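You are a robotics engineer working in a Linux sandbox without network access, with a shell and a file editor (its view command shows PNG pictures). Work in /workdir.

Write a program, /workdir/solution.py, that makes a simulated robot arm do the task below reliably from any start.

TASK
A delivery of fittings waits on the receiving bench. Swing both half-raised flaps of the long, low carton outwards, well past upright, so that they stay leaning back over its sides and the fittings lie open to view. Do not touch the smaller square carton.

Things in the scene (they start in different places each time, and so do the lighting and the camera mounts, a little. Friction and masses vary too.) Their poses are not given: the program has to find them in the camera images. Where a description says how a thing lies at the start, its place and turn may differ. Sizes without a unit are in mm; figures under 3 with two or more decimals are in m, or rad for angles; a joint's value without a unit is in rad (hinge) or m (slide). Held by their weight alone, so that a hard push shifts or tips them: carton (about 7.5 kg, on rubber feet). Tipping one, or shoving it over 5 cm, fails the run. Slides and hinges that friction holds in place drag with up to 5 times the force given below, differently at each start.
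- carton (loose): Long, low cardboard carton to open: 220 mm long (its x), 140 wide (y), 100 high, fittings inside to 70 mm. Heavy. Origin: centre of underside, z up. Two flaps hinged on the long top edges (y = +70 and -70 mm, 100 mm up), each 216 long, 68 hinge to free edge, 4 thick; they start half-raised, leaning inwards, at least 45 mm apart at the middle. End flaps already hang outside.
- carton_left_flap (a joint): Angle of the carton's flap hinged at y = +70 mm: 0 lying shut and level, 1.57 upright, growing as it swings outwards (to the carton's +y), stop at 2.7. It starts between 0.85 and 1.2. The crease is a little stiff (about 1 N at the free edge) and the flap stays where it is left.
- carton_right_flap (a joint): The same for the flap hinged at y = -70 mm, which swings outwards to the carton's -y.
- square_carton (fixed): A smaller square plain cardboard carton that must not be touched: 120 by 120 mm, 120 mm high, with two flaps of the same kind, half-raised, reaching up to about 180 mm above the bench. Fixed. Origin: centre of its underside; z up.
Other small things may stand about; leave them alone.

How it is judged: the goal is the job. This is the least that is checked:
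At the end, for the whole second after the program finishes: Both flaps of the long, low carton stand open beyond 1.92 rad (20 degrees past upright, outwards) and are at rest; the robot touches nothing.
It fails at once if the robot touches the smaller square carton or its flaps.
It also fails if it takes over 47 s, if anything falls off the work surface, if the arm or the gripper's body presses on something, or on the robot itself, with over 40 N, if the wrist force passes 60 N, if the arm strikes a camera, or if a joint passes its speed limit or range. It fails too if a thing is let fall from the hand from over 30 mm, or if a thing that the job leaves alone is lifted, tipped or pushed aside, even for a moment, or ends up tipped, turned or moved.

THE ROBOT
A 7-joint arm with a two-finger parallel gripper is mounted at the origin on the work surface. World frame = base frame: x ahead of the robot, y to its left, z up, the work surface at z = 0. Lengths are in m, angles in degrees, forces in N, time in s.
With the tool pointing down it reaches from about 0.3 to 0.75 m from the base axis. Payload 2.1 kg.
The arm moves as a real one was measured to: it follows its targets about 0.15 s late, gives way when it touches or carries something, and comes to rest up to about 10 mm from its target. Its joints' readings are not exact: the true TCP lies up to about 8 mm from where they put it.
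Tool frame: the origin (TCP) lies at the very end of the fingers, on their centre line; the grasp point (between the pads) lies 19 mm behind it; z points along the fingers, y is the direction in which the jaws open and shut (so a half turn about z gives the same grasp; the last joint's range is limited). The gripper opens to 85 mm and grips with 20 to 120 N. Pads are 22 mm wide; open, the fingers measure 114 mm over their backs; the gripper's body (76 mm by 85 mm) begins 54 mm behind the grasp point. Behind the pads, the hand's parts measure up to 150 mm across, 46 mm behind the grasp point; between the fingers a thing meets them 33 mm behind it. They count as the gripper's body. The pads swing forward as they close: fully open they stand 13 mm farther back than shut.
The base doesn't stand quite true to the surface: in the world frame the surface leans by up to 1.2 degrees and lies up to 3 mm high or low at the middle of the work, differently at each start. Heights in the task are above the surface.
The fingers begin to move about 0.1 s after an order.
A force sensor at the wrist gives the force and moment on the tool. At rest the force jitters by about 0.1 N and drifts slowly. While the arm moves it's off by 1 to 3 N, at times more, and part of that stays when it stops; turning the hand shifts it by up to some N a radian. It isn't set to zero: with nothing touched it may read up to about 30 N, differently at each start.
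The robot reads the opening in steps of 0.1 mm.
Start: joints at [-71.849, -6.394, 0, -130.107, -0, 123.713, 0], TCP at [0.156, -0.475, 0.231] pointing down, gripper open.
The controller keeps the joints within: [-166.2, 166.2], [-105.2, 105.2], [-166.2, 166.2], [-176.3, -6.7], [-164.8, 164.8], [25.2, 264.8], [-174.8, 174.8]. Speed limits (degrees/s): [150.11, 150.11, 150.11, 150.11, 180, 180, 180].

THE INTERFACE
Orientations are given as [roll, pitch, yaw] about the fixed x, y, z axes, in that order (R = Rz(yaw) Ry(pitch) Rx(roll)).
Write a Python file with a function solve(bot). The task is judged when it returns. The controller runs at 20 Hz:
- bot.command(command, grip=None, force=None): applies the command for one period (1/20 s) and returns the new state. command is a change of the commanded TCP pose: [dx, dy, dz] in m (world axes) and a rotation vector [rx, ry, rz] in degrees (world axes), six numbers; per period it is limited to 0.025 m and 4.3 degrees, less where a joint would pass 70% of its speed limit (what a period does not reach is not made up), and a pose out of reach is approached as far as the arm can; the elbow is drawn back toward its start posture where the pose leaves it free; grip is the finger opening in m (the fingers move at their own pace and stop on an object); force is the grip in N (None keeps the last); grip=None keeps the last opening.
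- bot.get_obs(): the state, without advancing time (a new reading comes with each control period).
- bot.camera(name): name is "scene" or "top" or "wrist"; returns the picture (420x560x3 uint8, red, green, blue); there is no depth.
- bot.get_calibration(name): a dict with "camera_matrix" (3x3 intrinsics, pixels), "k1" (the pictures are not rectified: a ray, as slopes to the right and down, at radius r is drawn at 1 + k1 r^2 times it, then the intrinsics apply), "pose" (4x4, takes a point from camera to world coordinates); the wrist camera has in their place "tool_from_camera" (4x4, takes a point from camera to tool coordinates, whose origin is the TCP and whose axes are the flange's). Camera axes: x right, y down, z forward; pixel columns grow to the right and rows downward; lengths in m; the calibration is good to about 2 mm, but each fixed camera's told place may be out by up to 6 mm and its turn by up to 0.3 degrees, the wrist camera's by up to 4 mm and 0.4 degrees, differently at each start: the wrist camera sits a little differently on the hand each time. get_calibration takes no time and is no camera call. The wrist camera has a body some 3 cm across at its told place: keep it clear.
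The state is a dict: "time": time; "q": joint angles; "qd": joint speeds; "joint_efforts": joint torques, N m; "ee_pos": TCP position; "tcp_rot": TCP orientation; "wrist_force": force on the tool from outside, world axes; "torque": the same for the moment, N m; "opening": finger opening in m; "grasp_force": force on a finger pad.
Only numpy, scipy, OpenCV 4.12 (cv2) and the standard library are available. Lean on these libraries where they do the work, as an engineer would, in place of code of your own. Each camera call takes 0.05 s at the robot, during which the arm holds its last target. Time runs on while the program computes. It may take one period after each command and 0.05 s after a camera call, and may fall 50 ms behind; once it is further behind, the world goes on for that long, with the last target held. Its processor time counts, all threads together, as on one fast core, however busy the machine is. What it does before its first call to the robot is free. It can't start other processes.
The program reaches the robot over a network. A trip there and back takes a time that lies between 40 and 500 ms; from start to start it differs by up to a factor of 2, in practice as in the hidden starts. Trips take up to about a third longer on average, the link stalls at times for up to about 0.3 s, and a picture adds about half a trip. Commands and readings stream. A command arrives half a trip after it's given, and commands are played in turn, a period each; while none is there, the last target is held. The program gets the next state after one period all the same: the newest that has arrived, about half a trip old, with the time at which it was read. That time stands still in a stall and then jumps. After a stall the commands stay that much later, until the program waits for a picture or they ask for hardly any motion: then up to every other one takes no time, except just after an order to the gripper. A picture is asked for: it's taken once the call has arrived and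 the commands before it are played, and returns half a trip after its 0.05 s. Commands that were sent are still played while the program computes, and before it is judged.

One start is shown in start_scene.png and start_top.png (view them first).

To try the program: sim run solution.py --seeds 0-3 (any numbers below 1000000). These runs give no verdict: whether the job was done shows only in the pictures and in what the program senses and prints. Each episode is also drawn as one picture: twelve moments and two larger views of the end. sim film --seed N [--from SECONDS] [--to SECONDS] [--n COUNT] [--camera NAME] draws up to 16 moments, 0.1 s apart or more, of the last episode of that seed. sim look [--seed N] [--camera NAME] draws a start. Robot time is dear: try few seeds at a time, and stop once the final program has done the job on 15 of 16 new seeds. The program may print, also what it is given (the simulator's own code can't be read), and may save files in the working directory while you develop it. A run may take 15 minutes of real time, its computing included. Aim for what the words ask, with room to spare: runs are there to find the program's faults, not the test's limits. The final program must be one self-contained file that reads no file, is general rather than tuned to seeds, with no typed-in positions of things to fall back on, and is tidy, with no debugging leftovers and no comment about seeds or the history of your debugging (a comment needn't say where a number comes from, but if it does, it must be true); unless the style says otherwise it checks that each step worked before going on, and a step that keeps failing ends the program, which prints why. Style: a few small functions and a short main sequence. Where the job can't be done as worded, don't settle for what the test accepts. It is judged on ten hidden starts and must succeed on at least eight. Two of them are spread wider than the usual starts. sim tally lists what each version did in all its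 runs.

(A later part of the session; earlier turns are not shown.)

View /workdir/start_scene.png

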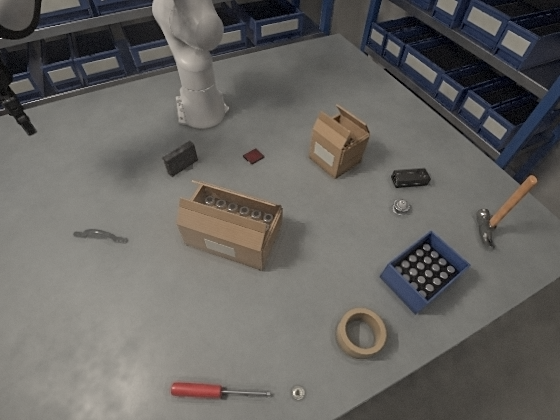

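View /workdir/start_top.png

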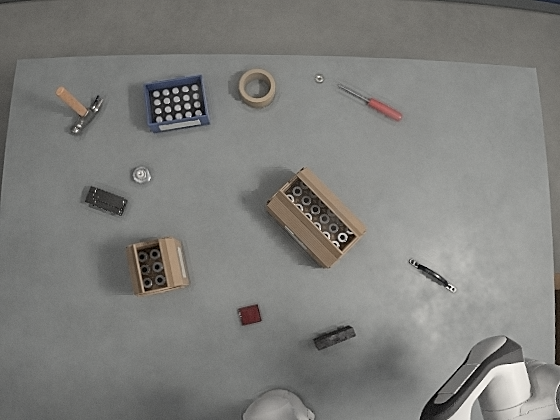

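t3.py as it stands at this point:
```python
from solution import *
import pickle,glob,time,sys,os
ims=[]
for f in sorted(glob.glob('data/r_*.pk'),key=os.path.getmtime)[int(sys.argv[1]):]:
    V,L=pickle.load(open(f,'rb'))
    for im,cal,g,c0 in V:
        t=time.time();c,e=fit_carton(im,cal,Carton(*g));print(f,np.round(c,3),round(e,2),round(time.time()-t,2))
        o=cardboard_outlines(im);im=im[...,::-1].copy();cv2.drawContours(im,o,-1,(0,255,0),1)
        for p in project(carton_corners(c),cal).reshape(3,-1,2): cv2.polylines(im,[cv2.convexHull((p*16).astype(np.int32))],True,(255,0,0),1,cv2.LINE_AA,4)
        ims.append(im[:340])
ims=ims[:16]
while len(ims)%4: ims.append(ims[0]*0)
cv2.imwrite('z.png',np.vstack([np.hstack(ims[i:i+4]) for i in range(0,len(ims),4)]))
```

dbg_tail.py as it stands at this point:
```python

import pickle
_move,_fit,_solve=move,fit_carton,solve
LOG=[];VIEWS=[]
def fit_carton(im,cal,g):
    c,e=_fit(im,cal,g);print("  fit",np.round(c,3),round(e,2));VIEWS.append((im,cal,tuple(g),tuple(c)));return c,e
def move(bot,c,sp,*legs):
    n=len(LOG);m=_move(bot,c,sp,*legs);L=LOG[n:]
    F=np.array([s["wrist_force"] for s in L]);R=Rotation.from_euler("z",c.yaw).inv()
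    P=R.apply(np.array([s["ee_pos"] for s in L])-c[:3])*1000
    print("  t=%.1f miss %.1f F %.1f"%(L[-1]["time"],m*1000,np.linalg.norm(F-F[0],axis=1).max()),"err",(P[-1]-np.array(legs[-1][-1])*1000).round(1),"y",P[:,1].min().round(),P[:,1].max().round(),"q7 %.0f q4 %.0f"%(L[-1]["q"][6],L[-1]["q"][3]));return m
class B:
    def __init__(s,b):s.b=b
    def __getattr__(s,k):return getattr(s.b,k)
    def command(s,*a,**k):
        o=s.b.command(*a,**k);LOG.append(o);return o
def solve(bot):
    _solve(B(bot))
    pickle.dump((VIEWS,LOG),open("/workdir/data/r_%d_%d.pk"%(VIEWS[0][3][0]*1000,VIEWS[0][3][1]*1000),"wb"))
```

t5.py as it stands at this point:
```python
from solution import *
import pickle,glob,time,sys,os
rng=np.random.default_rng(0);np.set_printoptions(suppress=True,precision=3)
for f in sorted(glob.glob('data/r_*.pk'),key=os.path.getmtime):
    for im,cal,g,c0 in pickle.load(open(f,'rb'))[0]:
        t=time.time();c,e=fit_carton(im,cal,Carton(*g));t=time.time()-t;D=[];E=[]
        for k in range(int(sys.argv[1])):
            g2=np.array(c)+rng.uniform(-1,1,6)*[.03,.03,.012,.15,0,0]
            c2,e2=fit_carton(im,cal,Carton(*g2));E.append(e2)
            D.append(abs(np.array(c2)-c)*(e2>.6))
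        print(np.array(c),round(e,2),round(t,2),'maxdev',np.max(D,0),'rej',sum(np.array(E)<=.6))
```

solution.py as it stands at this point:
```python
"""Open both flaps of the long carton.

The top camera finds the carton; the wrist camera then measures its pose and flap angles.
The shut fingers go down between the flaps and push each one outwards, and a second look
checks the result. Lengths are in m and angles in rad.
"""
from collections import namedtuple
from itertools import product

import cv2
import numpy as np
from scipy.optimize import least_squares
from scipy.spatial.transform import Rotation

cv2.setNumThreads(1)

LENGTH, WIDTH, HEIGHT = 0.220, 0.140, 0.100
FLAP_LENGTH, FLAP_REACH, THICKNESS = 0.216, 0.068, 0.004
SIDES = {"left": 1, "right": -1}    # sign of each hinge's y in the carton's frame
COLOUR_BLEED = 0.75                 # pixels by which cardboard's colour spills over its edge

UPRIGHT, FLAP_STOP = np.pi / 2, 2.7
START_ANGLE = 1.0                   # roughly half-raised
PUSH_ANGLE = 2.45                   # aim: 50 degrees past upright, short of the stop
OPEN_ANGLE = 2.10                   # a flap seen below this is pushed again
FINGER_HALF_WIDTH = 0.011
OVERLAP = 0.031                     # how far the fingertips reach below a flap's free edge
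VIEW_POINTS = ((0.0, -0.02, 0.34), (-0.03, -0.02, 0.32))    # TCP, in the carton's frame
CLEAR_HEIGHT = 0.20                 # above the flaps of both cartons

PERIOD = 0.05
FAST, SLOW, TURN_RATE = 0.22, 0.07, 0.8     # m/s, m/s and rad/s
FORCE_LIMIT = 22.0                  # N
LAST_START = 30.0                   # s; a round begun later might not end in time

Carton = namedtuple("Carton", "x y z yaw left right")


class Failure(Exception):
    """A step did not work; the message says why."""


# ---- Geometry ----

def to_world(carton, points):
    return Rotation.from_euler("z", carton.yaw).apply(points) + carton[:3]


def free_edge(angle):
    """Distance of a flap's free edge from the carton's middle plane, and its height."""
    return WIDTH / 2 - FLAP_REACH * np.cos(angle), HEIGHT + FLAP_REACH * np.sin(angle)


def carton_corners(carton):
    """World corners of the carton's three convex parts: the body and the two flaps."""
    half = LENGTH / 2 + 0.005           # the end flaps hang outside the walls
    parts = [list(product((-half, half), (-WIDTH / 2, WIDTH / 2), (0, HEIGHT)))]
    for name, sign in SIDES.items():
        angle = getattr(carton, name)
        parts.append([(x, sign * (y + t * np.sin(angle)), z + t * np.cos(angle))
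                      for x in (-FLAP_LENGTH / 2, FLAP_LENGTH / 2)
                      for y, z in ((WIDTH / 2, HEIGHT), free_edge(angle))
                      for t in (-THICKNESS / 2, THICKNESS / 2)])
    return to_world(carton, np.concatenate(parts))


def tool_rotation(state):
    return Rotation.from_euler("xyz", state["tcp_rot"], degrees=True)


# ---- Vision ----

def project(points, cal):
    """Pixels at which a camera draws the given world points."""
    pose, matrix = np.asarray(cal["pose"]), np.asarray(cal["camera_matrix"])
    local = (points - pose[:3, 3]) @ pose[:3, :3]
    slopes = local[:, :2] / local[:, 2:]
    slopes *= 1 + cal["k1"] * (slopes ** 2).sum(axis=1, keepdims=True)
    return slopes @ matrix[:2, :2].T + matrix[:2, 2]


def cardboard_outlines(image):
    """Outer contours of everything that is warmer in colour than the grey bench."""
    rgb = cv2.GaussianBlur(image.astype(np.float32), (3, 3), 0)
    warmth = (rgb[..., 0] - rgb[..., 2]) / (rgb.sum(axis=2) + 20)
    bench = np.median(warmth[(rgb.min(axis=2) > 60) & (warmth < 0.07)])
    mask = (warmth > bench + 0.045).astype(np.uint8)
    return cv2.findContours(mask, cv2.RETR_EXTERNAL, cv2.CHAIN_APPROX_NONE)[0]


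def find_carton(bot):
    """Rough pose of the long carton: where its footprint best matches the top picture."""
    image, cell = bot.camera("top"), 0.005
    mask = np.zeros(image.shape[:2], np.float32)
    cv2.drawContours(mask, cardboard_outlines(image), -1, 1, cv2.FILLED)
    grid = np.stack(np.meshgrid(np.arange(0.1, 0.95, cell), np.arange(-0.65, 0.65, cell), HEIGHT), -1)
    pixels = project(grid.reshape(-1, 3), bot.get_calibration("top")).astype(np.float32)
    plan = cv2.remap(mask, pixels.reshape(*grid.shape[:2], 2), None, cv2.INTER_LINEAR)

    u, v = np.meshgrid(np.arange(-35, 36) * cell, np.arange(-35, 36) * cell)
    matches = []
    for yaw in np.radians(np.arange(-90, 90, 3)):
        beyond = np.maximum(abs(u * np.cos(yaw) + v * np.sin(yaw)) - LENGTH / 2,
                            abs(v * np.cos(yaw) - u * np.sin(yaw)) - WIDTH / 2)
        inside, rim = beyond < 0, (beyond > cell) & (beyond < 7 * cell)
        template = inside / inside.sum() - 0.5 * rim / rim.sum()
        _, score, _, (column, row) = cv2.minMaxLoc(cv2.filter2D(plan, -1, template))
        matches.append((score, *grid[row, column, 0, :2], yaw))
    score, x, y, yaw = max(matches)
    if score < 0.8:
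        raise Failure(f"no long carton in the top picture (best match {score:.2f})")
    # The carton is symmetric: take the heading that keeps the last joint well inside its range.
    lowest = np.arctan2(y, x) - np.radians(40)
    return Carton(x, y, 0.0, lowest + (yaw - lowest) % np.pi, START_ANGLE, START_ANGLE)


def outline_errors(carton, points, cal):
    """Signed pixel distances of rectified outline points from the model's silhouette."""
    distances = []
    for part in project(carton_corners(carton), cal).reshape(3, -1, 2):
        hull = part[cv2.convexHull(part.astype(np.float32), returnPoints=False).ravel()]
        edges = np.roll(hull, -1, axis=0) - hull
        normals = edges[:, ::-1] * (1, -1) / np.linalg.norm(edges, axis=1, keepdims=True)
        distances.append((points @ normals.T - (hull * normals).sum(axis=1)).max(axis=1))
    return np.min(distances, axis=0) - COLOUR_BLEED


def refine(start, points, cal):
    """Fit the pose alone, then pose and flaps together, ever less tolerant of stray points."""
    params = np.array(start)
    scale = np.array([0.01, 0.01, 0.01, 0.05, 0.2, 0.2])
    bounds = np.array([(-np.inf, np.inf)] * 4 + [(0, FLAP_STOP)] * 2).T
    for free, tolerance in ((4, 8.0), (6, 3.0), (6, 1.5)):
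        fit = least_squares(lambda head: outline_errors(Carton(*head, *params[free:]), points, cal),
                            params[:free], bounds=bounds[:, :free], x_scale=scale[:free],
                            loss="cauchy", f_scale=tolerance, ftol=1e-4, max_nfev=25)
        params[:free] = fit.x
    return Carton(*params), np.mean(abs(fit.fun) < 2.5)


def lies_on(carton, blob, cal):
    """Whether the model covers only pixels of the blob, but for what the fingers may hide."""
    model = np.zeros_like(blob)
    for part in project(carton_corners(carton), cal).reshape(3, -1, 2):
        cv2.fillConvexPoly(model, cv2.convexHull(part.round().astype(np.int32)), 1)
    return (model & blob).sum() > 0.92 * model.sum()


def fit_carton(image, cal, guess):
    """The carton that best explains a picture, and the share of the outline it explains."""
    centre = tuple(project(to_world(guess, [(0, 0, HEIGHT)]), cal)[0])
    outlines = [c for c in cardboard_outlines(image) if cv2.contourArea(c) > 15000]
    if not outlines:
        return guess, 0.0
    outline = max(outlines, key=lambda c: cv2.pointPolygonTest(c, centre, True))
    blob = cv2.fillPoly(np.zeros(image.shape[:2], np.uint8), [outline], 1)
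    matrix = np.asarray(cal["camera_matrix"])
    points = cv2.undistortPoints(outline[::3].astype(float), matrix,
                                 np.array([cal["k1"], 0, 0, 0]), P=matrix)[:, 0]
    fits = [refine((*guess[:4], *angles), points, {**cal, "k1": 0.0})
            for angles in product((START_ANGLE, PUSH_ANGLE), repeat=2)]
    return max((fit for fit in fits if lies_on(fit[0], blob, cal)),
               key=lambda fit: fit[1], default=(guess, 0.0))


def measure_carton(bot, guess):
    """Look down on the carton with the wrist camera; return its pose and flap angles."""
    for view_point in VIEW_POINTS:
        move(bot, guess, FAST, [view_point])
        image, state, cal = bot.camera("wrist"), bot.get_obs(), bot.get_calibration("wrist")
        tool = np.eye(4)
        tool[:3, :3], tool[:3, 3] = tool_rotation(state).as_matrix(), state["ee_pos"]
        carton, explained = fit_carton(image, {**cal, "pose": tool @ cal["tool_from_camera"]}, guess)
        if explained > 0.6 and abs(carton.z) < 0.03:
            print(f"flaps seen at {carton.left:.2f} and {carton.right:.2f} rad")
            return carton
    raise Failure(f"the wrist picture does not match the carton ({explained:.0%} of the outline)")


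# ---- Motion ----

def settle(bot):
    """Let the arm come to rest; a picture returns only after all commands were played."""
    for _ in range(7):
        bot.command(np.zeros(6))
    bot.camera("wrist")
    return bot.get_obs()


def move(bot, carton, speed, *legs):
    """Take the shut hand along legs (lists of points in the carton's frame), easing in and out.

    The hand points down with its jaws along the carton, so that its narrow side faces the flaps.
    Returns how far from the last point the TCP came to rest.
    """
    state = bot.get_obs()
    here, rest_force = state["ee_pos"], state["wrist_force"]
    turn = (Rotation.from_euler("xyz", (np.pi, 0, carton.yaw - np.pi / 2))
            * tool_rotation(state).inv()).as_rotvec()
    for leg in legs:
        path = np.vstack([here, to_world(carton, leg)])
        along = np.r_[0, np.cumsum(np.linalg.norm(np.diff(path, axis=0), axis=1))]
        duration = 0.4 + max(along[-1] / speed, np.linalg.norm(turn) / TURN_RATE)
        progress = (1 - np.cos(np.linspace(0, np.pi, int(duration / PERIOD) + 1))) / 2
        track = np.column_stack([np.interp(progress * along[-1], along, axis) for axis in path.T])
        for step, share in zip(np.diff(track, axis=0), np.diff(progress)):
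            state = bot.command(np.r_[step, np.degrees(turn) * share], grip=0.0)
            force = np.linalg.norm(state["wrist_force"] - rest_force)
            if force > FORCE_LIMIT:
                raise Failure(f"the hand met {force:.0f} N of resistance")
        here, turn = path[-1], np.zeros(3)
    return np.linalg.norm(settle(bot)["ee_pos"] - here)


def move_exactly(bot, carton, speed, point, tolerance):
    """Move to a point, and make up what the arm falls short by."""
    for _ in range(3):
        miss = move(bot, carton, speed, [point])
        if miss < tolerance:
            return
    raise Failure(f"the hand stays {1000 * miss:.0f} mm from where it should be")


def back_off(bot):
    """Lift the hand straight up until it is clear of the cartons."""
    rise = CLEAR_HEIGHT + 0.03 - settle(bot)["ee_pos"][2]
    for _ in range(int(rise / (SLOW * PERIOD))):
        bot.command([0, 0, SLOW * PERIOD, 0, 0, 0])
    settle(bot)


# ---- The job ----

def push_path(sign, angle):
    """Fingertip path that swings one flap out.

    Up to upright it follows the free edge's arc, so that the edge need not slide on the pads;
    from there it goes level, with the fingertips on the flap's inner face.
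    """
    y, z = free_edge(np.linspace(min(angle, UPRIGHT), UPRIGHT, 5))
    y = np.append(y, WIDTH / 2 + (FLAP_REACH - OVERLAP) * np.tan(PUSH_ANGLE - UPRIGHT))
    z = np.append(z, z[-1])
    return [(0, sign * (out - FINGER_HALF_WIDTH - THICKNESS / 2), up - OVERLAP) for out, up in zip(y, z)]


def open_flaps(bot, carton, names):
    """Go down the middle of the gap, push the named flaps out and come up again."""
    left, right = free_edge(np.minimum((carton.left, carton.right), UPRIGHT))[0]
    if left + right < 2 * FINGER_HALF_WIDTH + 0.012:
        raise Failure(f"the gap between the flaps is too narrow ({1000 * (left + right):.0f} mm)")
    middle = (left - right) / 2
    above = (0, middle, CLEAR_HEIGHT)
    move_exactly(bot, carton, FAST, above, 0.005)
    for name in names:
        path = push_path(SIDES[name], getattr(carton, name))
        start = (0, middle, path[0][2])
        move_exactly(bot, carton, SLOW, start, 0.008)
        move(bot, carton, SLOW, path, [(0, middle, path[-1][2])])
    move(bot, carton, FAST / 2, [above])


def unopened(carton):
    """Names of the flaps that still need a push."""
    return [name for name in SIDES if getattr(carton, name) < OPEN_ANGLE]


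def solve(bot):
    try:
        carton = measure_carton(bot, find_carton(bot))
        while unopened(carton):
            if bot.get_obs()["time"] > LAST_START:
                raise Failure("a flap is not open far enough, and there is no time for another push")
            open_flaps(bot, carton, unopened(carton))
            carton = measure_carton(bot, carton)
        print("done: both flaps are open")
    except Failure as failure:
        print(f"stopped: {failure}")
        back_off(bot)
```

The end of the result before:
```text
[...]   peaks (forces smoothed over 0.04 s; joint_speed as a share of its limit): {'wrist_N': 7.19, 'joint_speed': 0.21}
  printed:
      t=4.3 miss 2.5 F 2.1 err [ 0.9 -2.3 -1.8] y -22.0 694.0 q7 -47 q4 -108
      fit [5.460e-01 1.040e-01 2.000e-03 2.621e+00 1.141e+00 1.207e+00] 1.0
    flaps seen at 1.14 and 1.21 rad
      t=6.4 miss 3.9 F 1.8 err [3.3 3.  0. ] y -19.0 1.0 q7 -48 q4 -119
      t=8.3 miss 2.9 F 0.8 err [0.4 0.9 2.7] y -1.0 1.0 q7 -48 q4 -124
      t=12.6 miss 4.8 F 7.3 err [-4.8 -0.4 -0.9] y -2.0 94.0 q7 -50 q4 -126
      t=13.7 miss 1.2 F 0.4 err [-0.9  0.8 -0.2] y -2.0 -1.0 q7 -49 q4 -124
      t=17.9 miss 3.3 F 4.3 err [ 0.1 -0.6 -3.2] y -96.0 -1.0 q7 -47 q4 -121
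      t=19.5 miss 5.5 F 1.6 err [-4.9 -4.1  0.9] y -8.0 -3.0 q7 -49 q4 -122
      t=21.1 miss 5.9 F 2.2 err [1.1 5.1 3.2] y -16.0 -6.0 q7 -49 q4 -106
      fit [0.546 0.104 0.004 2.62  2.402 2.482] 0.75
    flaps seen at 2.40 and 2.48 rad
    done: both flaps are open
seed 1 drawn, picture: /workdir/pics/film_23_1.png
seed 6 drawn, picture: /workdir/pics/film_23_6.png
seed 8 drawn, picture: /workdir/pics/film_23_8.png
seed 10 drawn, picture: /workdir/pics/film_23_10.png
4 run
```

```bash
cd /workdir; python3 t3.py -4 >/dev/null
```

View /workdir/z.png

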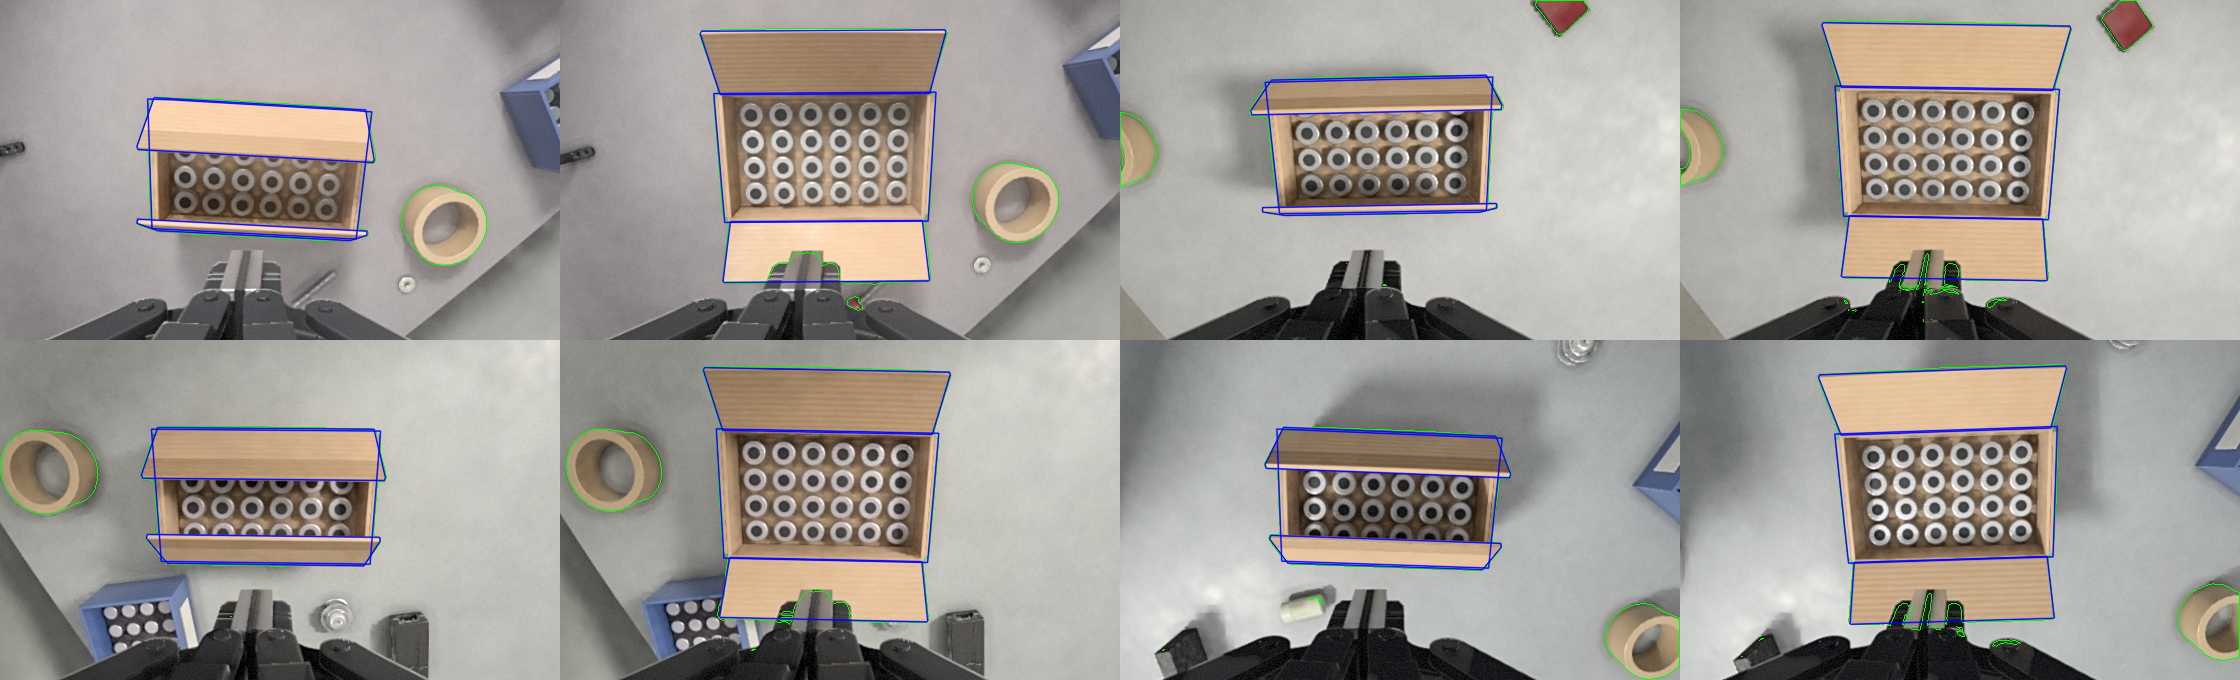

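```bash
cd /workdir; python3 - <<'E'
s=open('solution.py').read()
s=s.replace('''def fit_carton(image, cal, guess):
    """The carton that best explains a picture, and the share of the outline it explains."""''','''def fit_carton(image, cal, tcp, guess):
    """The carton that best explains a wrist picture, and the share of the outline it explains."""''')
s=s.replace('''    centre = tuple(project(to_world(guess, [(0, 0, HEIGHT)]), cal)[0])
''','''    centre, fingertips = project(np.array([to_world(guess, (0, 0, HEIGHT)), tcp]), cal)
''').replace("cv2.pointPolygonTest(c, centre, True)","cv2.pointPolygonTest(c, tuple(centre), True)")
s=s.replace('''    matrix = np.asarray(cal["camera_matrix"])
    points = cv2.undistortPoints(outline[::3].astype(float), matrix,
                                 np.array([cal["k1"], 0, 0, 0]), P=matrix)[:, 0]
''','''    across, down = (outline[:, 0] - fingertips).T
    visible = outline[down < 0.45 * abs(across) - 15]       # the hand fills a wedge of the picture
    if len(visible) < 300:
        return guess, 0.0
    matrix = np.asarray(cal["camera_matrix"])
    points = cv2.undistortPoints(visible[::3].astype(float), matrix,
                                 np.array([cal["k1"], 0, 0, 0]), P=matrix)[:, 0]
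''')
s=s.replace("VIEW_POINTS = ((0.0, -0.02, 0.34), (-0.03, -0.02, 0.32))    # TCP, in the carton's frame\n","VIEWS = ((-0.02, 0.34), (-0.03, 0.31))      # TCP's y and z in the carton's frame, tried in turn\nVIEW_REACH = 0.64                   # a carton farther out is viewed from nearer the base\n")
s=s.replace('''    for view_point in VIEWS:''','XX').replace('''    for view_point in VIEW_POINTS:
        move(bot, guess, FAST, [view_point])
''','''    outwards = np.sign(guess.x * np.cos(guess.yaw) + guess.y * np.sin(guess.yaw))
    shift = -outwards * np.clip(np.hypot(guess.x, guess.y) - VIEW_REACH, 0, 0.06)
    for view in VIEWS:
        move(bot, guess, FAST, [(shift, *view)])
''')
s=s.replace('''        carton, explained = fit_carton(image, {**cal, "pose": tool @ cal["tool_from_camera"]}, guess)
        if explained > 0.6 and''','''        cal = {**cal, "pose": tool @ cal["tool_from_camera"]}
        carton, explained = fit_carton(image, cal, state["ee_pos"], guess)
        if explained > 0.65 and''')
s=s.replace("Returns how far from the last point the TCP came to rest.","Returns how far from the last point the TCP came to rest, leaving out error along the flaps.")
s=s.replace('''    return np.linalg.norm(settle(bot)["ee_pos"] - here)''','''    miss = Rotation.from_euler("z", -carton.yaw).apply(settle(bot)["ee_pos"] - here)
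    return np.linalg.norm(miss[1:])''')
open('solution.py','w').write(s)
d=open('dbg_tail.py').read().replace("def fit_carton(im,cal,g)","def fit_carton(im,cal,tcp,g)").replace("_fit(im,cal,g)","_fit(im,cal,tcp,g)")
open('dbg_tail.py','w').write(d)
t=open('t5.py').read().replace("        t=time.time();c,e","        tcp=(cal['pose']@np.linalg.inv(cal['tool_from_camera']))[:3,3]\n        t=time.time();c,e").replace("(im,cal,Carton","(im,cal,tcp,Carton")
open('t5.py','w').write(t)
E
python3 t5.py 10; cat solution.py; sim run solution.py --seeds 100-103
```

```text
[ 0.59  -0.185  0.002  0.115  0.919  0.979] 0.99 0.24 maxdev [0. 0. 0. 0. 0. 0.] rej 0
[ 0.591 -0.187  0.003  0.114  2.173  2.264] 0.93 0.2 maxdev [0. 0. 0. 0. 0. 0.] rej 0
[0.438 0.269 0.004 2.747 1.062 1.096] 0.99 0.2 maxdev [0. 0. 0. 0. 0. 0.] rej 0
[0.439 0.27  0.005 2.744 2.203 2.318] 0.99 0.18 maxdev [0.019 0.046 0.    0.003 0.855 0.382] rej 0
[ 0.651 -0.152  0.003  0.735  0.877  1.124] 0.99 0.2 maxdev [0. 0. 0. 0. 0. 0.] rej 0
[ 0.651 -0.152  0.006  0.733  0.685  2.281] 0.95 0.19 maxdev [0. 0. 0. 0. 0. 0.] rej 0
[ 0.654 -0.154  0.003  0.731  2.209  2.22 ] 0.96 0.16 maxdev [0.    0.    0.    0.    0.003 0.004] rej 0
[ 0.651 -0.152  0.003  0.735  0.878  1.124] 0.99 0.23 maxdev [0.    0.    0.    0.    0.    0.001] rej 0
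[ 0.652 -0.154  0.003  0.732  2.404  2.415] 0.96 0.2 maxdev [0. 0. 0. 0. 0. 0.] rej 0
[0.546 0.104 0.002 2.621 1.141 1.207] 1.0 0.22 maxdev [0. 0. 0. 0. 0. 0.] rej 0
[0.546 0.104 0.004 2.62  2.396 2.482] 0.99 0.19 maxdev [0. 0. 0. 0. 0. 0.] rej 0
[0.653 0.174 0.008 2.649 0.889 0.904] 0.99 0.22 maxdev [0. 0. 0. 0. 0. 0.] rej 0
[0.652 0.174 0.009 2.646 2.372 2.38 ] 0.95 0.18 maxdev [0. 0. 0. 0. 0. 0.] rej 0
[0.456 0.149 0.003 0.127 1.033 0.936] 0.99 0.17 maxdev [0. 0. 0. 0. 0. 0.] rej 0
[0.457 0.15  0.004 0.129 2.342 2.528] 0.99 0.16 maxdev [0. 0. 0. 0. 0. 0.] rej 0
"""Open both flaps of the long carton.

The top camera finds the carton; the wrist camera then measures its pose and flap angles.
The shut fingers go down between the flaps and push each one outwards, and a second look
checks the result. Lengths are in m and angles in rad.
"""
from collections import namedtuple
from itertools import product

import cv2
import numpy as np
from scipy.optimize import least_squares
from scipy.spatial.transform import Rotation

cv2.setNumThreads(1)

LENGTH, WIDTH, HEIGHT = 0.220, 0.140, 0.100
FLAP_LENGTH, FLAP_REACH, THICKNESS = 0.216, 0.068, 0.004
SIDES = {"left": 1, "right": -1}    # sign of each hinge's y in the carton's frame
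COLOUR_BLEED = 0.75                 # pixels by which cardboard's colour spills over its edge

UPRIGHT, FLAP_STOP = np.pi / 2, 2.7
START_ANGLE = 1.0                   # roughly half-raised
PUSH_ANGLE = 2.45                   # aim: 50 degrees past upright, short of the stop
OPEN_ANGLE = 2.10                   # a flap seen below this is pushed again
FINGER_HALF_WIDTH = 0.011
OVERLAP = 0.031                     # how far the fingertips reach below a flap's free edge
VIEWS = ((-0.02, 0.34), (-0.03, 0.31))      # TCP's y and z in the carton's frame, tried in turn
VIEW_REACH = 0.64                   # a carton farther out is viewed from nearer the base
CLEAR_HEIGHT = 0.20                 # above the flaps of both cartons

PERIOD = 0.05
FAST, SLOW, TURN_RATE = 0.22, 0.07, 0.8     # m/s, m/s and rad/s
FORCE_LIMIT = 22.0                  # N
LAST_START = 30.0                   # s; a round begun later might not end in time

Carton = namedtuple("Carton", "x y z yaw left right")


class Failure(Exception):
    """A step did not work; the message says why."""


# ---- Geometry ----

def to_world(carton, points):
    return Rotation.from_euler("z", carton.yaw).apply(points) + carton[:3]


def free_edge(angle):
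    """Distance of a flap's free edge from the carton's middle plane, and its height."""
    return WIDTH / 2 - FLAP_REACH * np.cos(angle), HEIGHT + FLAP_REACH * np.sin(angle)


def carton_corners(carton):
    """World corners of the carton's three convex parts: the body and the two flaps."""
    half = LENGTH / 2 + 0.005           # the end flaps hang outside the walls
    parts = [list(product((-half, half), (-WIDTH / 2, WIDTH / 2), (0, HEIGHT)))]
    for name, sign in SIDES.items():
        angle = getattr(carton, name)
        parts.append([(x, sign * (y + t * np.sin(angle)), z + t * np.cos(angle))
                      for x in (-FLAP_LENGTH / 2, FLAP_LENGTH / 2)
                      for y, z in ((WIDTH / 2, HEIGHT), free_edge(angle))
                      for t in (-THICKNESS / 2, THICKNESS / 2)])
    return to_world(carton, np.concatenate(parts))


def tool_rotation(state):
    return Rotation.from_euler("xyz", state["tcp_rot"], degrees=True)


# ---- Vision ----

def project(points, cal):
    """Pixels at which a camera draws the given world points."""
    pose, matrix = np.asarray(cal["pose"]), np.asarray(cal["camera_matrix"])
    local = (points - pose[:3, 3]) @ pose[:3, :3]
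    slopes = local[:, :2] / local[:, 2:]
    slopes *= 1 + cal["k1"] * (slopes ** 2).sum(axis=1, keepdims=True)
    return slopes @ matrix[:2, :2].T + matrix[:2, 2]


def cardboard_outlines(image):
    """Outer contours of everything that is warmer in colour than the grey bench."""
    rgb = cv2.GaussianBlur(image.astype(np.float32), (3, 3), 0)
    warmth = (rgb[..., 0] - rgb[..., 2]) / (rgb.sum(axis=2) + 20)
    bench = np.median(warmth[(rgb.min(axis=2) > 60) & (warmth < 0.07)])
    mask = (warmth > bench + 0.045).astype(np.uint8)
    return cv2.findContours(mask, cv2.RETR_EXTERNAL, cv2.CHAIN_APPROX_NONE)[0]


def find_carton(bot):
    """Rough pose of the long carton: where its footprint best matches the top picture."""
    image, cell = bot.camera("top"), 0.005
    mask = np.zeros(image.shape[:2], np.float32)
    cv2.drawContours(mask, cardboard_outlines(image), -1, 1, cv2.FILLED)
    grid = np.stack(np.meshgrid(np.arange(0.1, 0.95, cell), np.arange(-0.65, 0.65, cell), HEIGHT), -1)
    pixels = project(grid.reshape(-1, 3), bot.get_calibration("top")).astype(np.float32)
    plan = cv2.remap(mask, pixels.reshape(*grid.shape[:2], 2), None, cv2.INTER_LINEAR)

    u, v = np.meshgrid(np.arange(-35, 36) * cell, np.arange(-35, 36) * cell)
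    matches = []
    for yaw in np.radians(np.arange(-90, 90, 3)):
        beyond = np.maximum(abs(u * np.cos(yaw) + v * np.sin(yaw)) - LENGTH / 2,
                            abs(v * np.cos(yaw) - u * np.sin(yaw)) - WIDTH / 2)
        inside, rim = beyond < 0, (beyond > cell) & (beyond < 7 * cell)
        template = inside / inside.sum() - 0.5 * rim / rim.sum()
        _, score, _, (column, row) = cv2.minMaxLoc(cv2.filter2D(plan, -1, template))
        matches.append((score, *grid[row, column, 0, :2], yaw))
    score, x, y, yaw = max(matches)
    if score < 0.8:
        raise Failure(f"no long carton in the top picture (best match {score:.2f})")
    # The carton is symmetric: take the heading that keeps the last joint well inside its range.
    lowest = np.arctan2(y, x) - np.radians(40)
    return Carton(x, y, 0.0, lowest + (yaw - lowest) % np.pi, START_ANGLE, START_ANGLE)


def outline_errors(carton, points, cal):
    """Signed pixel distances of rectified outline points from the model's silhouette."""
    distances = []
    for part in project(carton_corners(carton), cal).reshape(3, -1, 2):
        hull = part[cv2.convexHull(part.astype(np.float32), returnPoints=False).ravel()]
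        edges = np.roll(hull, -1, axis=0) - hull
        normals = edges[:, ::-1] * (1, -1) / np.linalg.norm(edges, axis=1, keepdims=True)
        distances.append((points @ normals.T - (hull * normals).sum(axis=1)).max(axis=1))
    return np.min(distances, axis=0) - COLOUR_BLEED


def refine(start, points, cal):
    """Fit the pose alone, then pose and flaps together, ever less tolerant of stray points."""
    params = np.array(start)
    scale = np.array([0.01, 0.01, 0.01, 0.05, 0.2, 0.2])
    bounds = np.array([(-np.inf, np.inf)] * 4 + [(0, FLAP_STOP)] * 2).T
    for free, tolerance in ((4, 8.0), (6, 3.0), (6, 1.5)):
        fit = least_squares(lambda head: outline_errors(Carton(*head, *params[free:]), points, cal),
                            params[:free], bounds=bounds[:, :free], x_scale=scale[:free],
                            loss="cauchy", f_scale=tolerance, ftol=1e-4, max_nfev=25)
        params[:free] = fit.x
    return Carton(*params), np.mean(abs(fit.fun) < 2.5)


def lies_on(carton, blob, cal):
    """Whether the model covers only pixels of the blob, but for what the fingers may hide."""
    model = np.zeros_like(blob)
    for part in project(carton_corners(carton), cal).reshape(3, -1, 2):
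        cv2.fillConvexPoly(model, cv2.convexHull(part.round().astype(np.int32)), 1)
    return (model & blob).sum() > 0.92 * model.sum()


def fit_carton(image, cal, tcp, guess):
    """The carton that best explains a wrist picture, and the share of the outline it explains."""
    centre, fingertips = project(np.array([to_world(guess, (0, 0, HEIGHT)), tcp]), cal)
    outlines = [c for c in cardboard_outlines(image) if cv2.contourArea(c) > 15000]
    if not outlines:
        return guess, 0.0
    outline = max(outlines, key=lambda c: cv2.pointPolygonTest(c, tuple(centre), True))
    blob = cv2.fillPoly(np.zeros(image.shape[:2], np.uint8), [outline], 1)
    across, down = (outline[:, 0] - fingertips).T
    visible = outline[down < 0.45 * abs(across) - 15]       # the hand fills a wedge of the picture
    if len(visible) < 300:
        return guess, 0.0
    matrix = np.asarray(cal["camera_matrix"])
    points = cv2.undistortPoints(visible[::3].astype(float), matrix,
                                 np.array([cal["k1"], 0, 0, 0]), P=matrix)[:, 0]
    fits = [refine((*guess[:4], *angles), points, {**cal, "k1": 0.0})
            for angles in product((START_ANGLE, PUSH_ANGLE), repeat=2)]
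    return max((fit for fit in fits if lies_on(fit[0], blob, cal)),
               key=lambda fit: fit[1], default=(guess, 0.0))


def measure_carton(bot, guess):
    """Look down on the carton with the wrist camera; return its pose and flap angles."""
    outwards = np.sign(guess.x * np.cos(guess.yaw) + guess.y * np.sin(guess.yaw))
    shift = -outwards * np.clip(np.hypot(guess.x, guess.y) - VIEW_REACH, 0, 0.06)
    for view in VIEWS:
        move(bot, guess, FAST, [(shift, *view)])
        image, state, cal = bot.camera("wrist"), bot.get_obs(), bot.get_calibration("wrist")
        tool = np.eye(4)
        tool[:3, :3], tool[:3, 3] = tool_rotation(state).as_matrix(), state["ee_pos"]
        cal = {**cal, "pose": tool @ cal["tool_from_camera"]}
        carton, explained = fit_carton(image, cal, state["ee_pos"], guess)
        if explained > 0.65 and abs(carton.z) < 0.03:
            print(f"flaps seen at {carton.left:.2f} and {carton.right:.2f} rad")
            return carton
    raise Failure(f"the wrist picture does not match the carton ({explained:.0%} of the outline)")


# ---- Motion ----

def settle(bot):
    """Let the arm come to rest; a picture returns only after all commands were played."""
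    for _ in range(7):
        bot.command(np.zeros(6))
    bot.camera("wrist")
    return bot.get_obs()


def move(bot, carton, speed, *legs):
    """Take the shut hand along legs (lists of points in the carton's frame), easing in and out.

    The hand points down with its jaws along the carton, so that its narrow side faces the flaps.
    Returns how far from the last point the TCP came to rest, leaving out error along the flaps.
    """
    state = bot.get_obs()
    here, rest_force = state["ee_pos"], state["wrist_force"]
    turn = (Rotation.from_euler("xyz", (np.pi, 0, carton.yaw - np.pi / 2))
            * tool_rotation(state).inv()).as_rotvec()
    for leg in legs:
        path = np.vstack([here, to_world(carton, leg)])
        along = np.r_[0, np.cumsum(np.linalg.norm(np.diff(path, axis=0), axis=1))]
        duration = 0.4 + max(along[-1] / speed, np.linalg.norm(turn) / TURN_RATE)
        progress = (1 - np.cos(np.linspace(0, np.pi, int(duration / PERIOD) + 1))) / 2
        track = np.column_stack([np.interp(progress * along[-1], along, axis) for axis in path.T])
        for step, share in zip(np.diff(track, axis=0), np.diff(progress)):
            state = bot.command(np.r_[step, np.degrees(turn) * share], grip=0.0)
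            force = np.linalg.norm(state["wrist_force"] - rest_force)
            if force > FORCE_LIMIT:
                raise Failure(f"the hand met {force:.0f} N of resistance")
        here, turn = path[-1], np.zeros(3)
    miss = Rotation.from_euler("z", -carton.yaw).apply(settle(bot)["ee_pos"] - here)
    return np.linalg.norm(miss[1:])


def move_exactly(bot, carton, speed, point, tolerance):
    """Move to a point, and make up what the arm falls short by."""
    for _ in range(3):
        miss = move(bot, carton, speed, [point])
        if miss < tolerance:
            return
    raise Failure(f"the hand stays {1000 * miss:.0f} mm from where it should be")


def back_off(bot):
    """Lift the hand straight up until it is clear of the cartons."""
    rise = CLEAR_HEIGHT + 0.03 - settle(bot)["ee_pos"][2]
    for _ in range(int(rise / (SLOW * PERIOD))):
        bot.command([0, 0, SLOW * PERIOD, 0, 0, 0])
    settle(bot)


# ---- The job ----

def push_path(sign, angle):
    """Fingertip path that swings one flap out.

    Up to upright it follows the free edge's arc, so that the edge need not slide on the pads;
    from there it goes level, with the fingertips on the flap's inner face.
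    """
    y, z = free_edge(np.linspace(min(angle, UPRIGHT), UPRIGHT, 5))
    y = np.append(y, WIDTH / 2 + (FLAP_REACH - OVERLAP) * np.tan(PUSH_ANGLE - UPRIGHT))
    z = np.append(z, z[-1])
    return [(0, sign * (out - FINGER_HALF_WIDTH - THICKNESS / 2), up - OVERLAP) for out, up in zip(y, z)]


def open_flaps(bot, carton, names):
    """Go down the middle of the gap, push the named flaps out and come up again."""
    left, right = free_edge(np.minimum((carton.left, carton.right), UPRIGHT))[0]
    if left + right < 2 * FINGER_HALF_WIDTH + 0.012:
        raise Failure(f"the gap between the flaps is too narrow ({1000 * (left + right):.0f} mm)")
    middle = (left - right) / 2
    above = (0, middle, CLEAR_HEIGHT)
    move_exactly(bot, carton, FAST, above, 0.005)
    for name in names:
        path = push_path(SIDES[name], getattr(carton, name))
        start = (0, middle, path[0][2])
        move_exactly(bot, carton, SLOW, start, 0.008)
        move(bot, carton, SLOW, path, [(0, middle, path[-1][2])])
    move(bot, carton, FAST / 2, [above])


def unopened(carton):
    """Names of the flaps that still need a push."""
    return [name for name in SIDES if getattr(carton, name) < OPEN_ANGLE]


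def solve(bot):
    try:
        carton = measure_carton(bot, find_carton(bot))
        while unopened(carton):
            if bot.get_obs()["time"] > LAST_START:
                raise Failure("a flap is not open far enough, and there is no time for another push")
            open_flaps(bot, carton, unopened(carton))
            carton = measure_carton(bot, carton)
        print("done: both flaps are open")
    except Failure as failure:
        print(f"stopped: {failure}")
        back_off(bot)
seed 100: ran (23.23 s, 0.52 s of it while the program computed)
  peaks (forces smoothed over 0.04 s; joint_speed as a share of its limit): {'wrist_N': 3.81, 'joint_speed': 0.22}
  printed:
    flaps seen at 1.19 and 0.93 rad
    flaps seen at 2.43 and 2.42 rad
    done: both flaps are open
seed 101: ran (22.93 s, 0.5 s of it while the program computed)
  peaks (forces smoothed over 0.04 s; joint_speed as a share of its limit): {'wrist_N': 6.03, 'joint_speed': 0.21}
  printed:
    flaps seen at 0.95 and 1.13 rad
    flaps seen at 2.28 and 2.48 rad
    done: both flaps are open
seed 102: ran (24.08 s, 0.52 s of it while the program computed)
  peaks (forces smoothed over 0.04 s; joint_speed as a share of its limit): {'wrist_N': 6.64, 'joint_speed': 0.24}
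  printed:
    flaps seen at 0.92 and 0.94 rad
    flaps seen at 2.46 and 2.36 rad
    done: both flaps are open
seed 103: ran (21.38 s, 0.52 s of it while the program computed)
  peaks (forces smoothed over 0.04 s; joint_speed as a share of its limit): {'wrist_N': 5.59, 'joint_speed': 0.2}
  printed:
    flaps seen at 1.03 and 1.04 rad
    flaps seen at 2.34 and 2.52 rad
    done: both flaps are open
seed 100 drawn, picture: /workdir/pics/film_27_100.png
seed 101 drawn, picture: /workdir/pics/film_27_101.png
seed 102 drawn, picture: /workdir/pics/film_27_102.png
seed 103 drawn, picture: /workdir/pics/film_27_103.png
4 run
```

```bash
cd /workdir; cat > t6.py <<'E'
from solution import *
import pickle,glob,os
from multiprocessing import Pool
def job(v):
    im,cal,g,c0=v;rng=np.random.default_rng(1)
    tcp=(cal['pose']@np.linalg.inv(cal['tool_from_camera']))[:3,3]
    c,e=fit_carton(im,cal,tcp,Carton(*g));first=g[2]==0;bad=[];rej=0
    for k in range(80):
        g2=np.array(c)+rng.uniform(-1,1,6)*([.035,.035,.012,.2,0,0] if first or k%2 else [.01,.01,.005,.03,0,0])
        c2,e2=fit_carton(im,cal,tcp,Carton(*g2));d=abs(np.array(c2)-c)
        if e2<=.65: rej+=1
        elif d[:3].max()>.003 or d[4:].max()>.1: bad.append((k%2,round(e2,2)))
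    return 'first' if first else 'later', np.round((np.array(g)-c)[:2]*1000),'rej',rej,'bad',bad
V=[v for f in glob.glob('data/r_*.pk') for v in pickle.load(open(f,'rb'))[0]]
for r in Pool(4).map(job,V): print(*r)
E
OMP_NUM_THREADS=1 OPENBLAS_NUM_THREADS=1 python3 t6.py
```

```text
first [-6.  6.] rej 0 bad []
later [-1. -0.] rej 3 bad []
first [-8. -4.] rej 0 bad []
later [ 0. -0.] rej 5 bad []
first [-11.  22.] rej 0 bad []
later [-1.  1.] rej 0 bad []
later [-3.  3.] rej 3 bad []
first [-6.  1.] rej 0 bad []
later [0. 0.] rej 3 bad []
first [-11.  22.] rej 0 bad []
later [-1.  1.] rej 3 bad []
first [ 2. -4.] rej 0 bad []
later [-1. -1.] rej 6 bad []
first [-5.  5.] rej 0 bad []
later [-1.  3.] rej 0 bad []
```

```bash
cd /workdir; sim run solution.py --seeds 104-109 | grep -v printed:
```

```bash
cd /workdir; sim run solution.py --seeds 110-115 | grep -v printed:
```

```text
seed 104: ran (23.16 s, 0.55 s of it while the program computed)
  peaks (forces smoothed over 0.04 s; joint_speed as a share of its limit): {'wrist_N': 7.24, 'joint_speed': 0.21}
    flaps seen at 0.89 and 1.16 rad
    flaps seen at 2.37 and 2.37 rad
    done: both flaps are open
seed 105: ran (23.6 s, 0.46 s of it while the program computed)
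  peaks (forces smoothed over 0.04 s; joint_speed as a share of its limit): {'wrist_N': 6.18, 'joint_speed': 0.25}
    flaps seen at 0.98 and 1.05 rad
    flaps seen at 2.42 and 2.36 rad
    done: both flaps are open
seed 106: ran (22.48 s, 0.49 s of it while the program computed)
  peaks (forces smoothed over 0.04 s; joint_speed as a share of its limit): {'wrist_N': 5.94, 'joint_speed': 0.27}
    flaps seen at 0.91 and 1.09 rad
    flaps seen at 2.47 and 2.37 rad
    done: both flaps are open
seed 107: ran (23.6 s, 0.44 s of it while the program computed)
  peaks (forces smoothed over 0.04 s; joint_speed as a share of its limit): {'wrist_N': 4.71, 'joint_speed': 0.25}
    flaps seen at 1.16 and 0.93 rad
    flaps seen at 2.37 and 2.50 rad
    done: both flaps are open
seed 108: ran (23.59 s, 0.45 s of it while the program computed)
  peaks (forces smoothed over 0.04 s; joint_speed as a share of its limit): {'wrist_N': 6.7, 'joint_speed': 0.24}
    flaps seen at 1.08 and 1.05 rad
    flaps seen at 2.30 and 2.57 rad
    done: both flaps are open
seed 109: ran (22.32 s, 0.51 s of it while the program computed)
  peaks (forces smoothed over 0.04 s; joint_speed as a share of its limit): {'wrist_N': 7.32, 'joint_speed': 0.35}
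    flaps seen at 1.23 and 1.20 rad
    flaps seen at 2.42 and 2.49 rad
    done: both flaps are open
seed 104 drawn, picture: /workdir/pics/film_33_104.png
seed 105 drawn, picture: /workdir/pics/film_33_105.png
seed 106 drawn, picture: /workdir/pics/film_33_106.png
seed 107 drawn, picture: /workdir/pics/film_33_107.png
seed 108 drawn, picture: /workdir/pics/film_33_108.png
seed 109 drawn, picture: /workdir/pics/film_33_109.png
6 run
```

```text
seed 110: ran (21.69 s, 0.5 s of it while the program computed)
  peaks (forces smoothed over 0.04 s; joint_speed as a share of its limit): {'wrist_N': 8.14, 'joint_speed': 0.22}
    flaps seen at 1.02 and 1.05 rad
    flaps seen at 2.37 and 2.47 rad
    done: both flaps are open
seed 111: ran (24.45 s, 0.5 s of it while the program computed)
  peaks (forces smoothed over 0.04 s; joint_speed as a share of its limit): {'wrist_N': 8.71, 'joint_speed': 0.23}
    flaps seen at 0.93 and 0.98 rad
    flaps seen at 2.26 and 2.53 rad
    done: both flaps are open
seed 112: ran (24.65 s, 0.48 s of it while the program computed)
  peaks (forces smoothed over 0.04 s; joint_speed as a share of its limit): {'wrist_N': 6.55, 'joint_speed': 0.24}
    flaps seen at 0.88 and 1.12 rad
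    flaps seen at 2.35 and 2.39 rad
    done: both flaps are open
seed 113: ran (22.96 s, 0.49 s of it while the program computed)
  peaks (forces smoothed over 0.04 s; joint_speed as a share of its limit): {'wrist_N': 5.66, 'joint_speed': 0.26}
    flaps seen at 1.10 and 1.04 rad
    flaps seen at 2.42 and 2.46 rad
    done: both flaps are open
seed 114: ran (22.31 s, 0.57 s of it while the program computed)
  peaks (forces smoothed over 0.04 s; joint_speed as a share of its limit): {'wrist_N': 7.1, 'joint_speed': 0.2}
    flaps seen at 0.93 and 0.90 rad
    flaps seen at 2.32 and 2.39 rad
    done: both flaps are open
seed 115: ran (22.97 s, 0.5 s of it while the program computed)
  peaks (forces smoothed over 0.04 s; joint_speed as a share of its limit): {'wrist_N': 5.85, 'joint_speed': 0.19}
    flaps seen at 1.02 and 0.90 rad
    flaps seen at 2.40 and 2.41 rad
    done: both flaps are open
seed 110 drawn, picture: /workdir/pics/film_39_110.png
seed 111 drawn, picture: /workdir/pics/film_39_111.png
seed 112 drawn, picture: /workdir/pics/film_39_112.png
seed 113 drawn, picture: /workdir/pics/film_39_113.png
seed 114 drawn, picture: /workdir/pics/film_39_114.png
seed 115 drawn, picture: /workdir/pics/film_39_115.png
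6 run
```

```bash
cd /workdir; python3 - <<'E'
import cv2,glob,numpy as np
fs=sorted(glob.glob('pics/film_*_1[01][0-9].png'),key=lambda f:f[-7:]);print(len(fs))
t=[]
for f in fs:
    im=cv2.imread(f);t.append(np.hstack([cv2.resize(im[675:,:600],(300,225),interpolation=cv2.INTER_AREA),im[450:675,900:]]))
t+= [t[0]*0]*2
cv2.imwrite('z.png',np.vstack([np.hstack(t[i:i+3]) for i in range(0,18,3)]))
E
sim tally; sim film --seed 111 --from 6 --to 21 --n 16
```

View /workdir/z.png

```text
16
version 1, grab.py: 2 runs, on seeds 0-1; peak wrist force 0 N, highest fall 0 mm, largest shift of a thing to be left alone 0 mm
version 2, grab.py: 12 runs, on seeds 2-13; peak wrist force 0 N, highest fall 0 mm, largest shift of a thing to be left alone 0 mm
version 3, hover.py: 2 runs, on seeds 1-2; peak wrist force 1 N, highest fall 0 mm, largest shift of a thing to be left alone 0 mm
version 4, dbg.py: 3 runs, on seeds 1-3; peak wrist force 10 N, highest fall 0 mm, largest shift of a thing to be left alone 0 mm
version 5, dbg.py: 4 runs, on seeds 1,6,8,10; peak wrist force 7 N, highest fall 0 mm, largest shift of a thing to be left alone 0 mm
version 6, solution.py as it stands: 16 runs, on seeds 100-115; peak wrist force 9 N, highest fall 0 mm, largest shift of a thing to be left alone 0 mm
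picture: /workdir/pics/part_0_111.png
```

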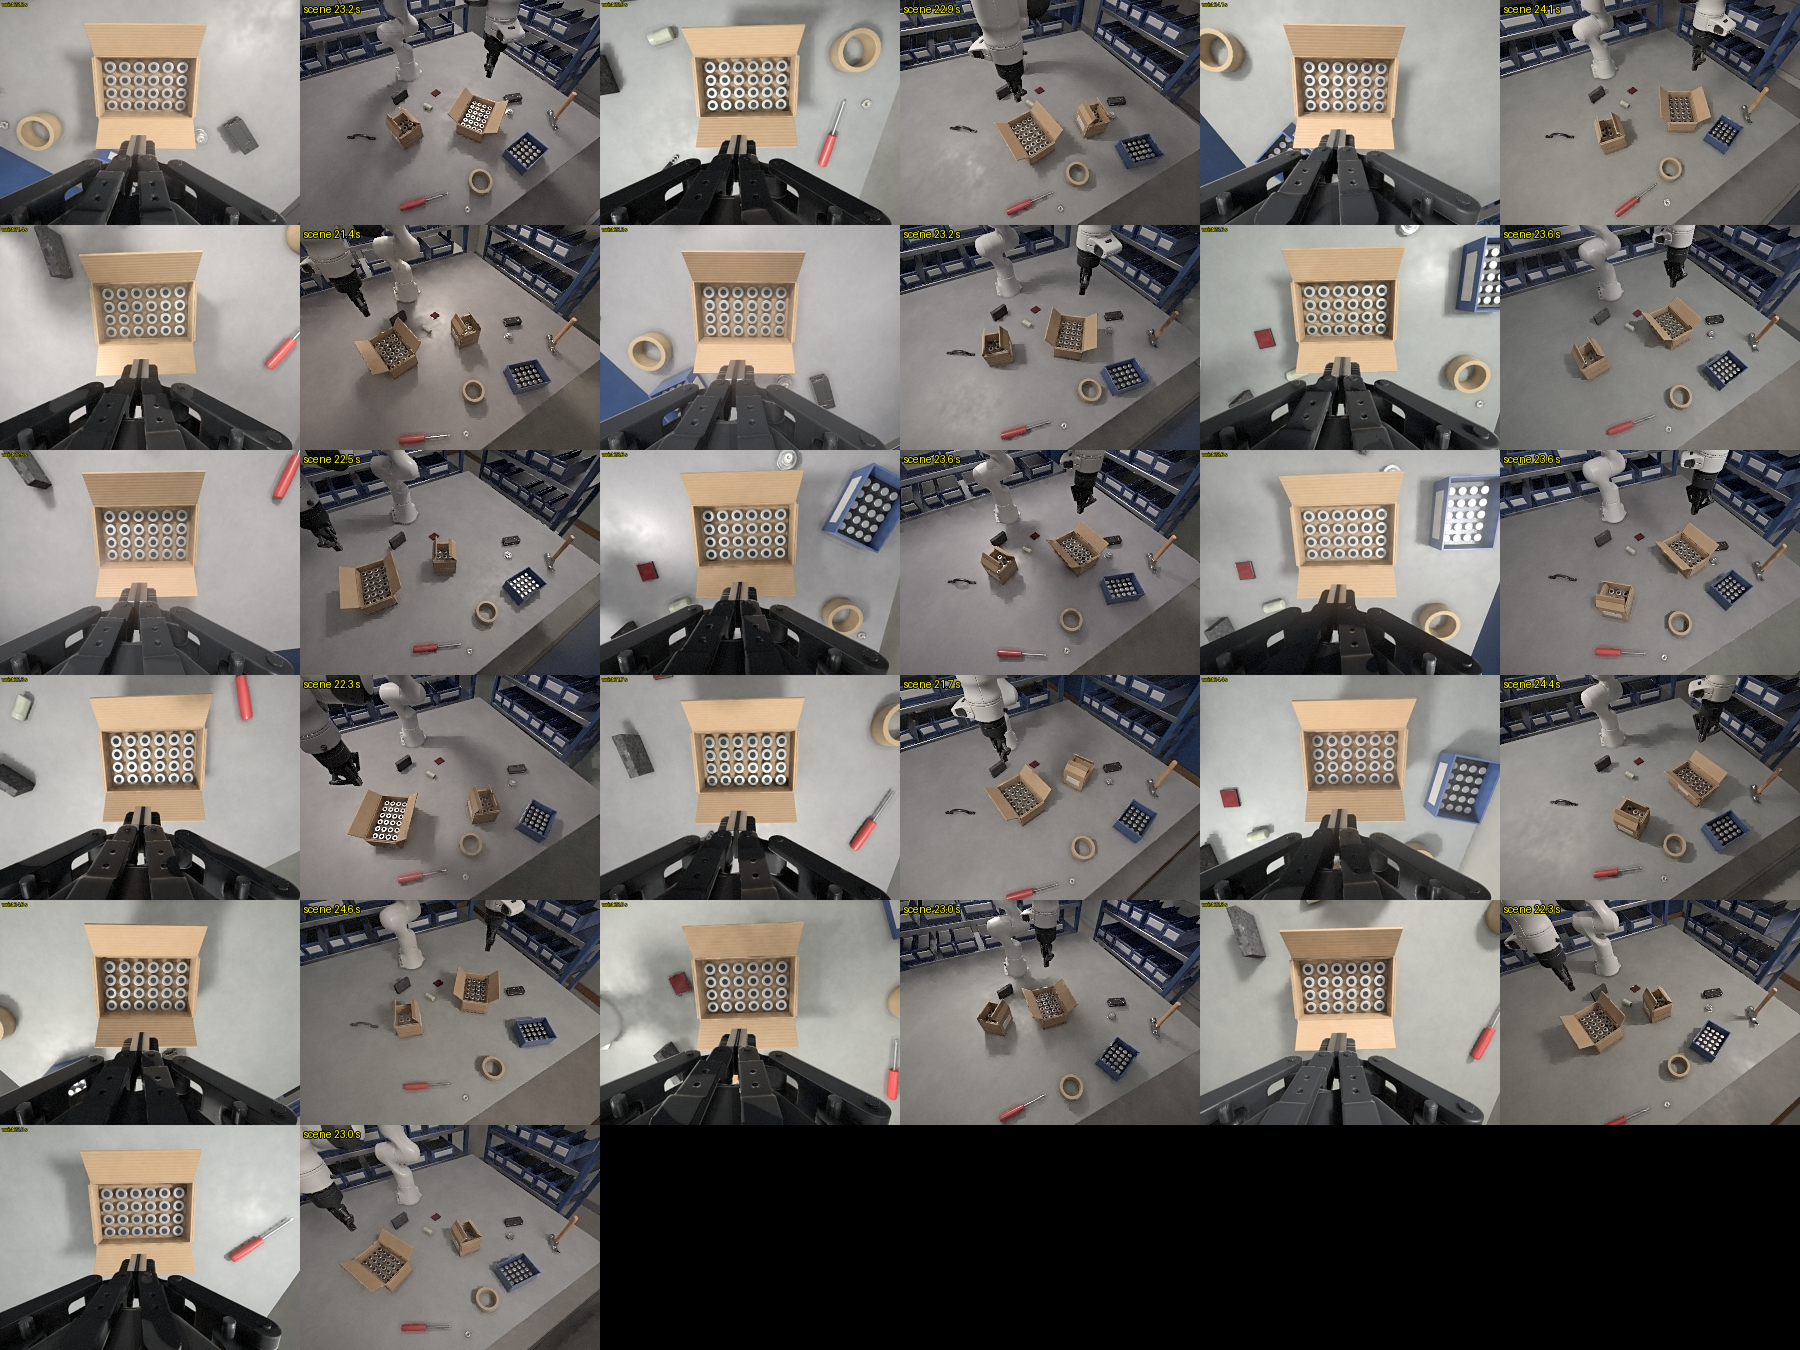

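View /workdir/pics/part_0_111.png

```bash
cd /workdir; rm -rf core.py hover.py grab.py dbg.py dbg_tail.py t[1-6].py z.py mont.py m_*.png z.png data __pycache__; ls
```

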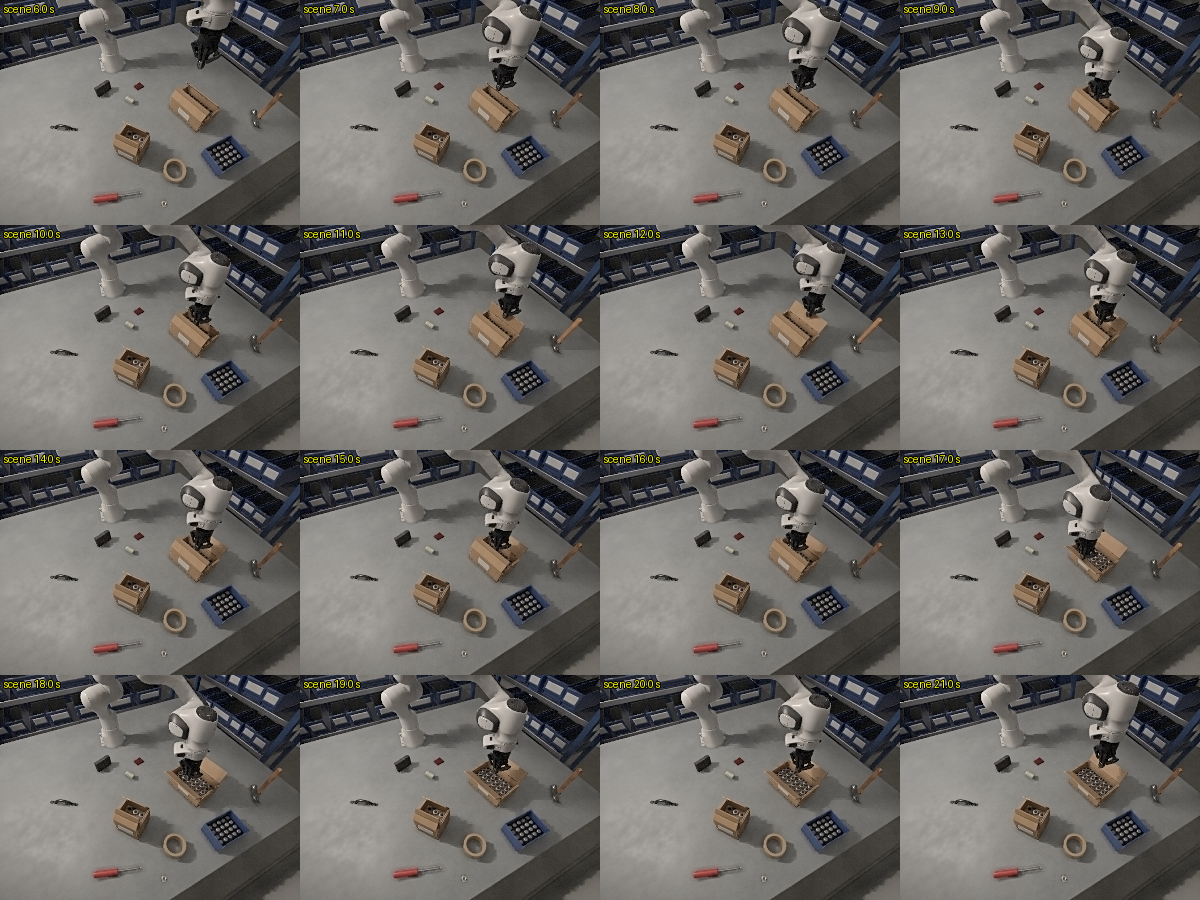

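```text
pics
solution.py
start_scene.png
start_top.png
```

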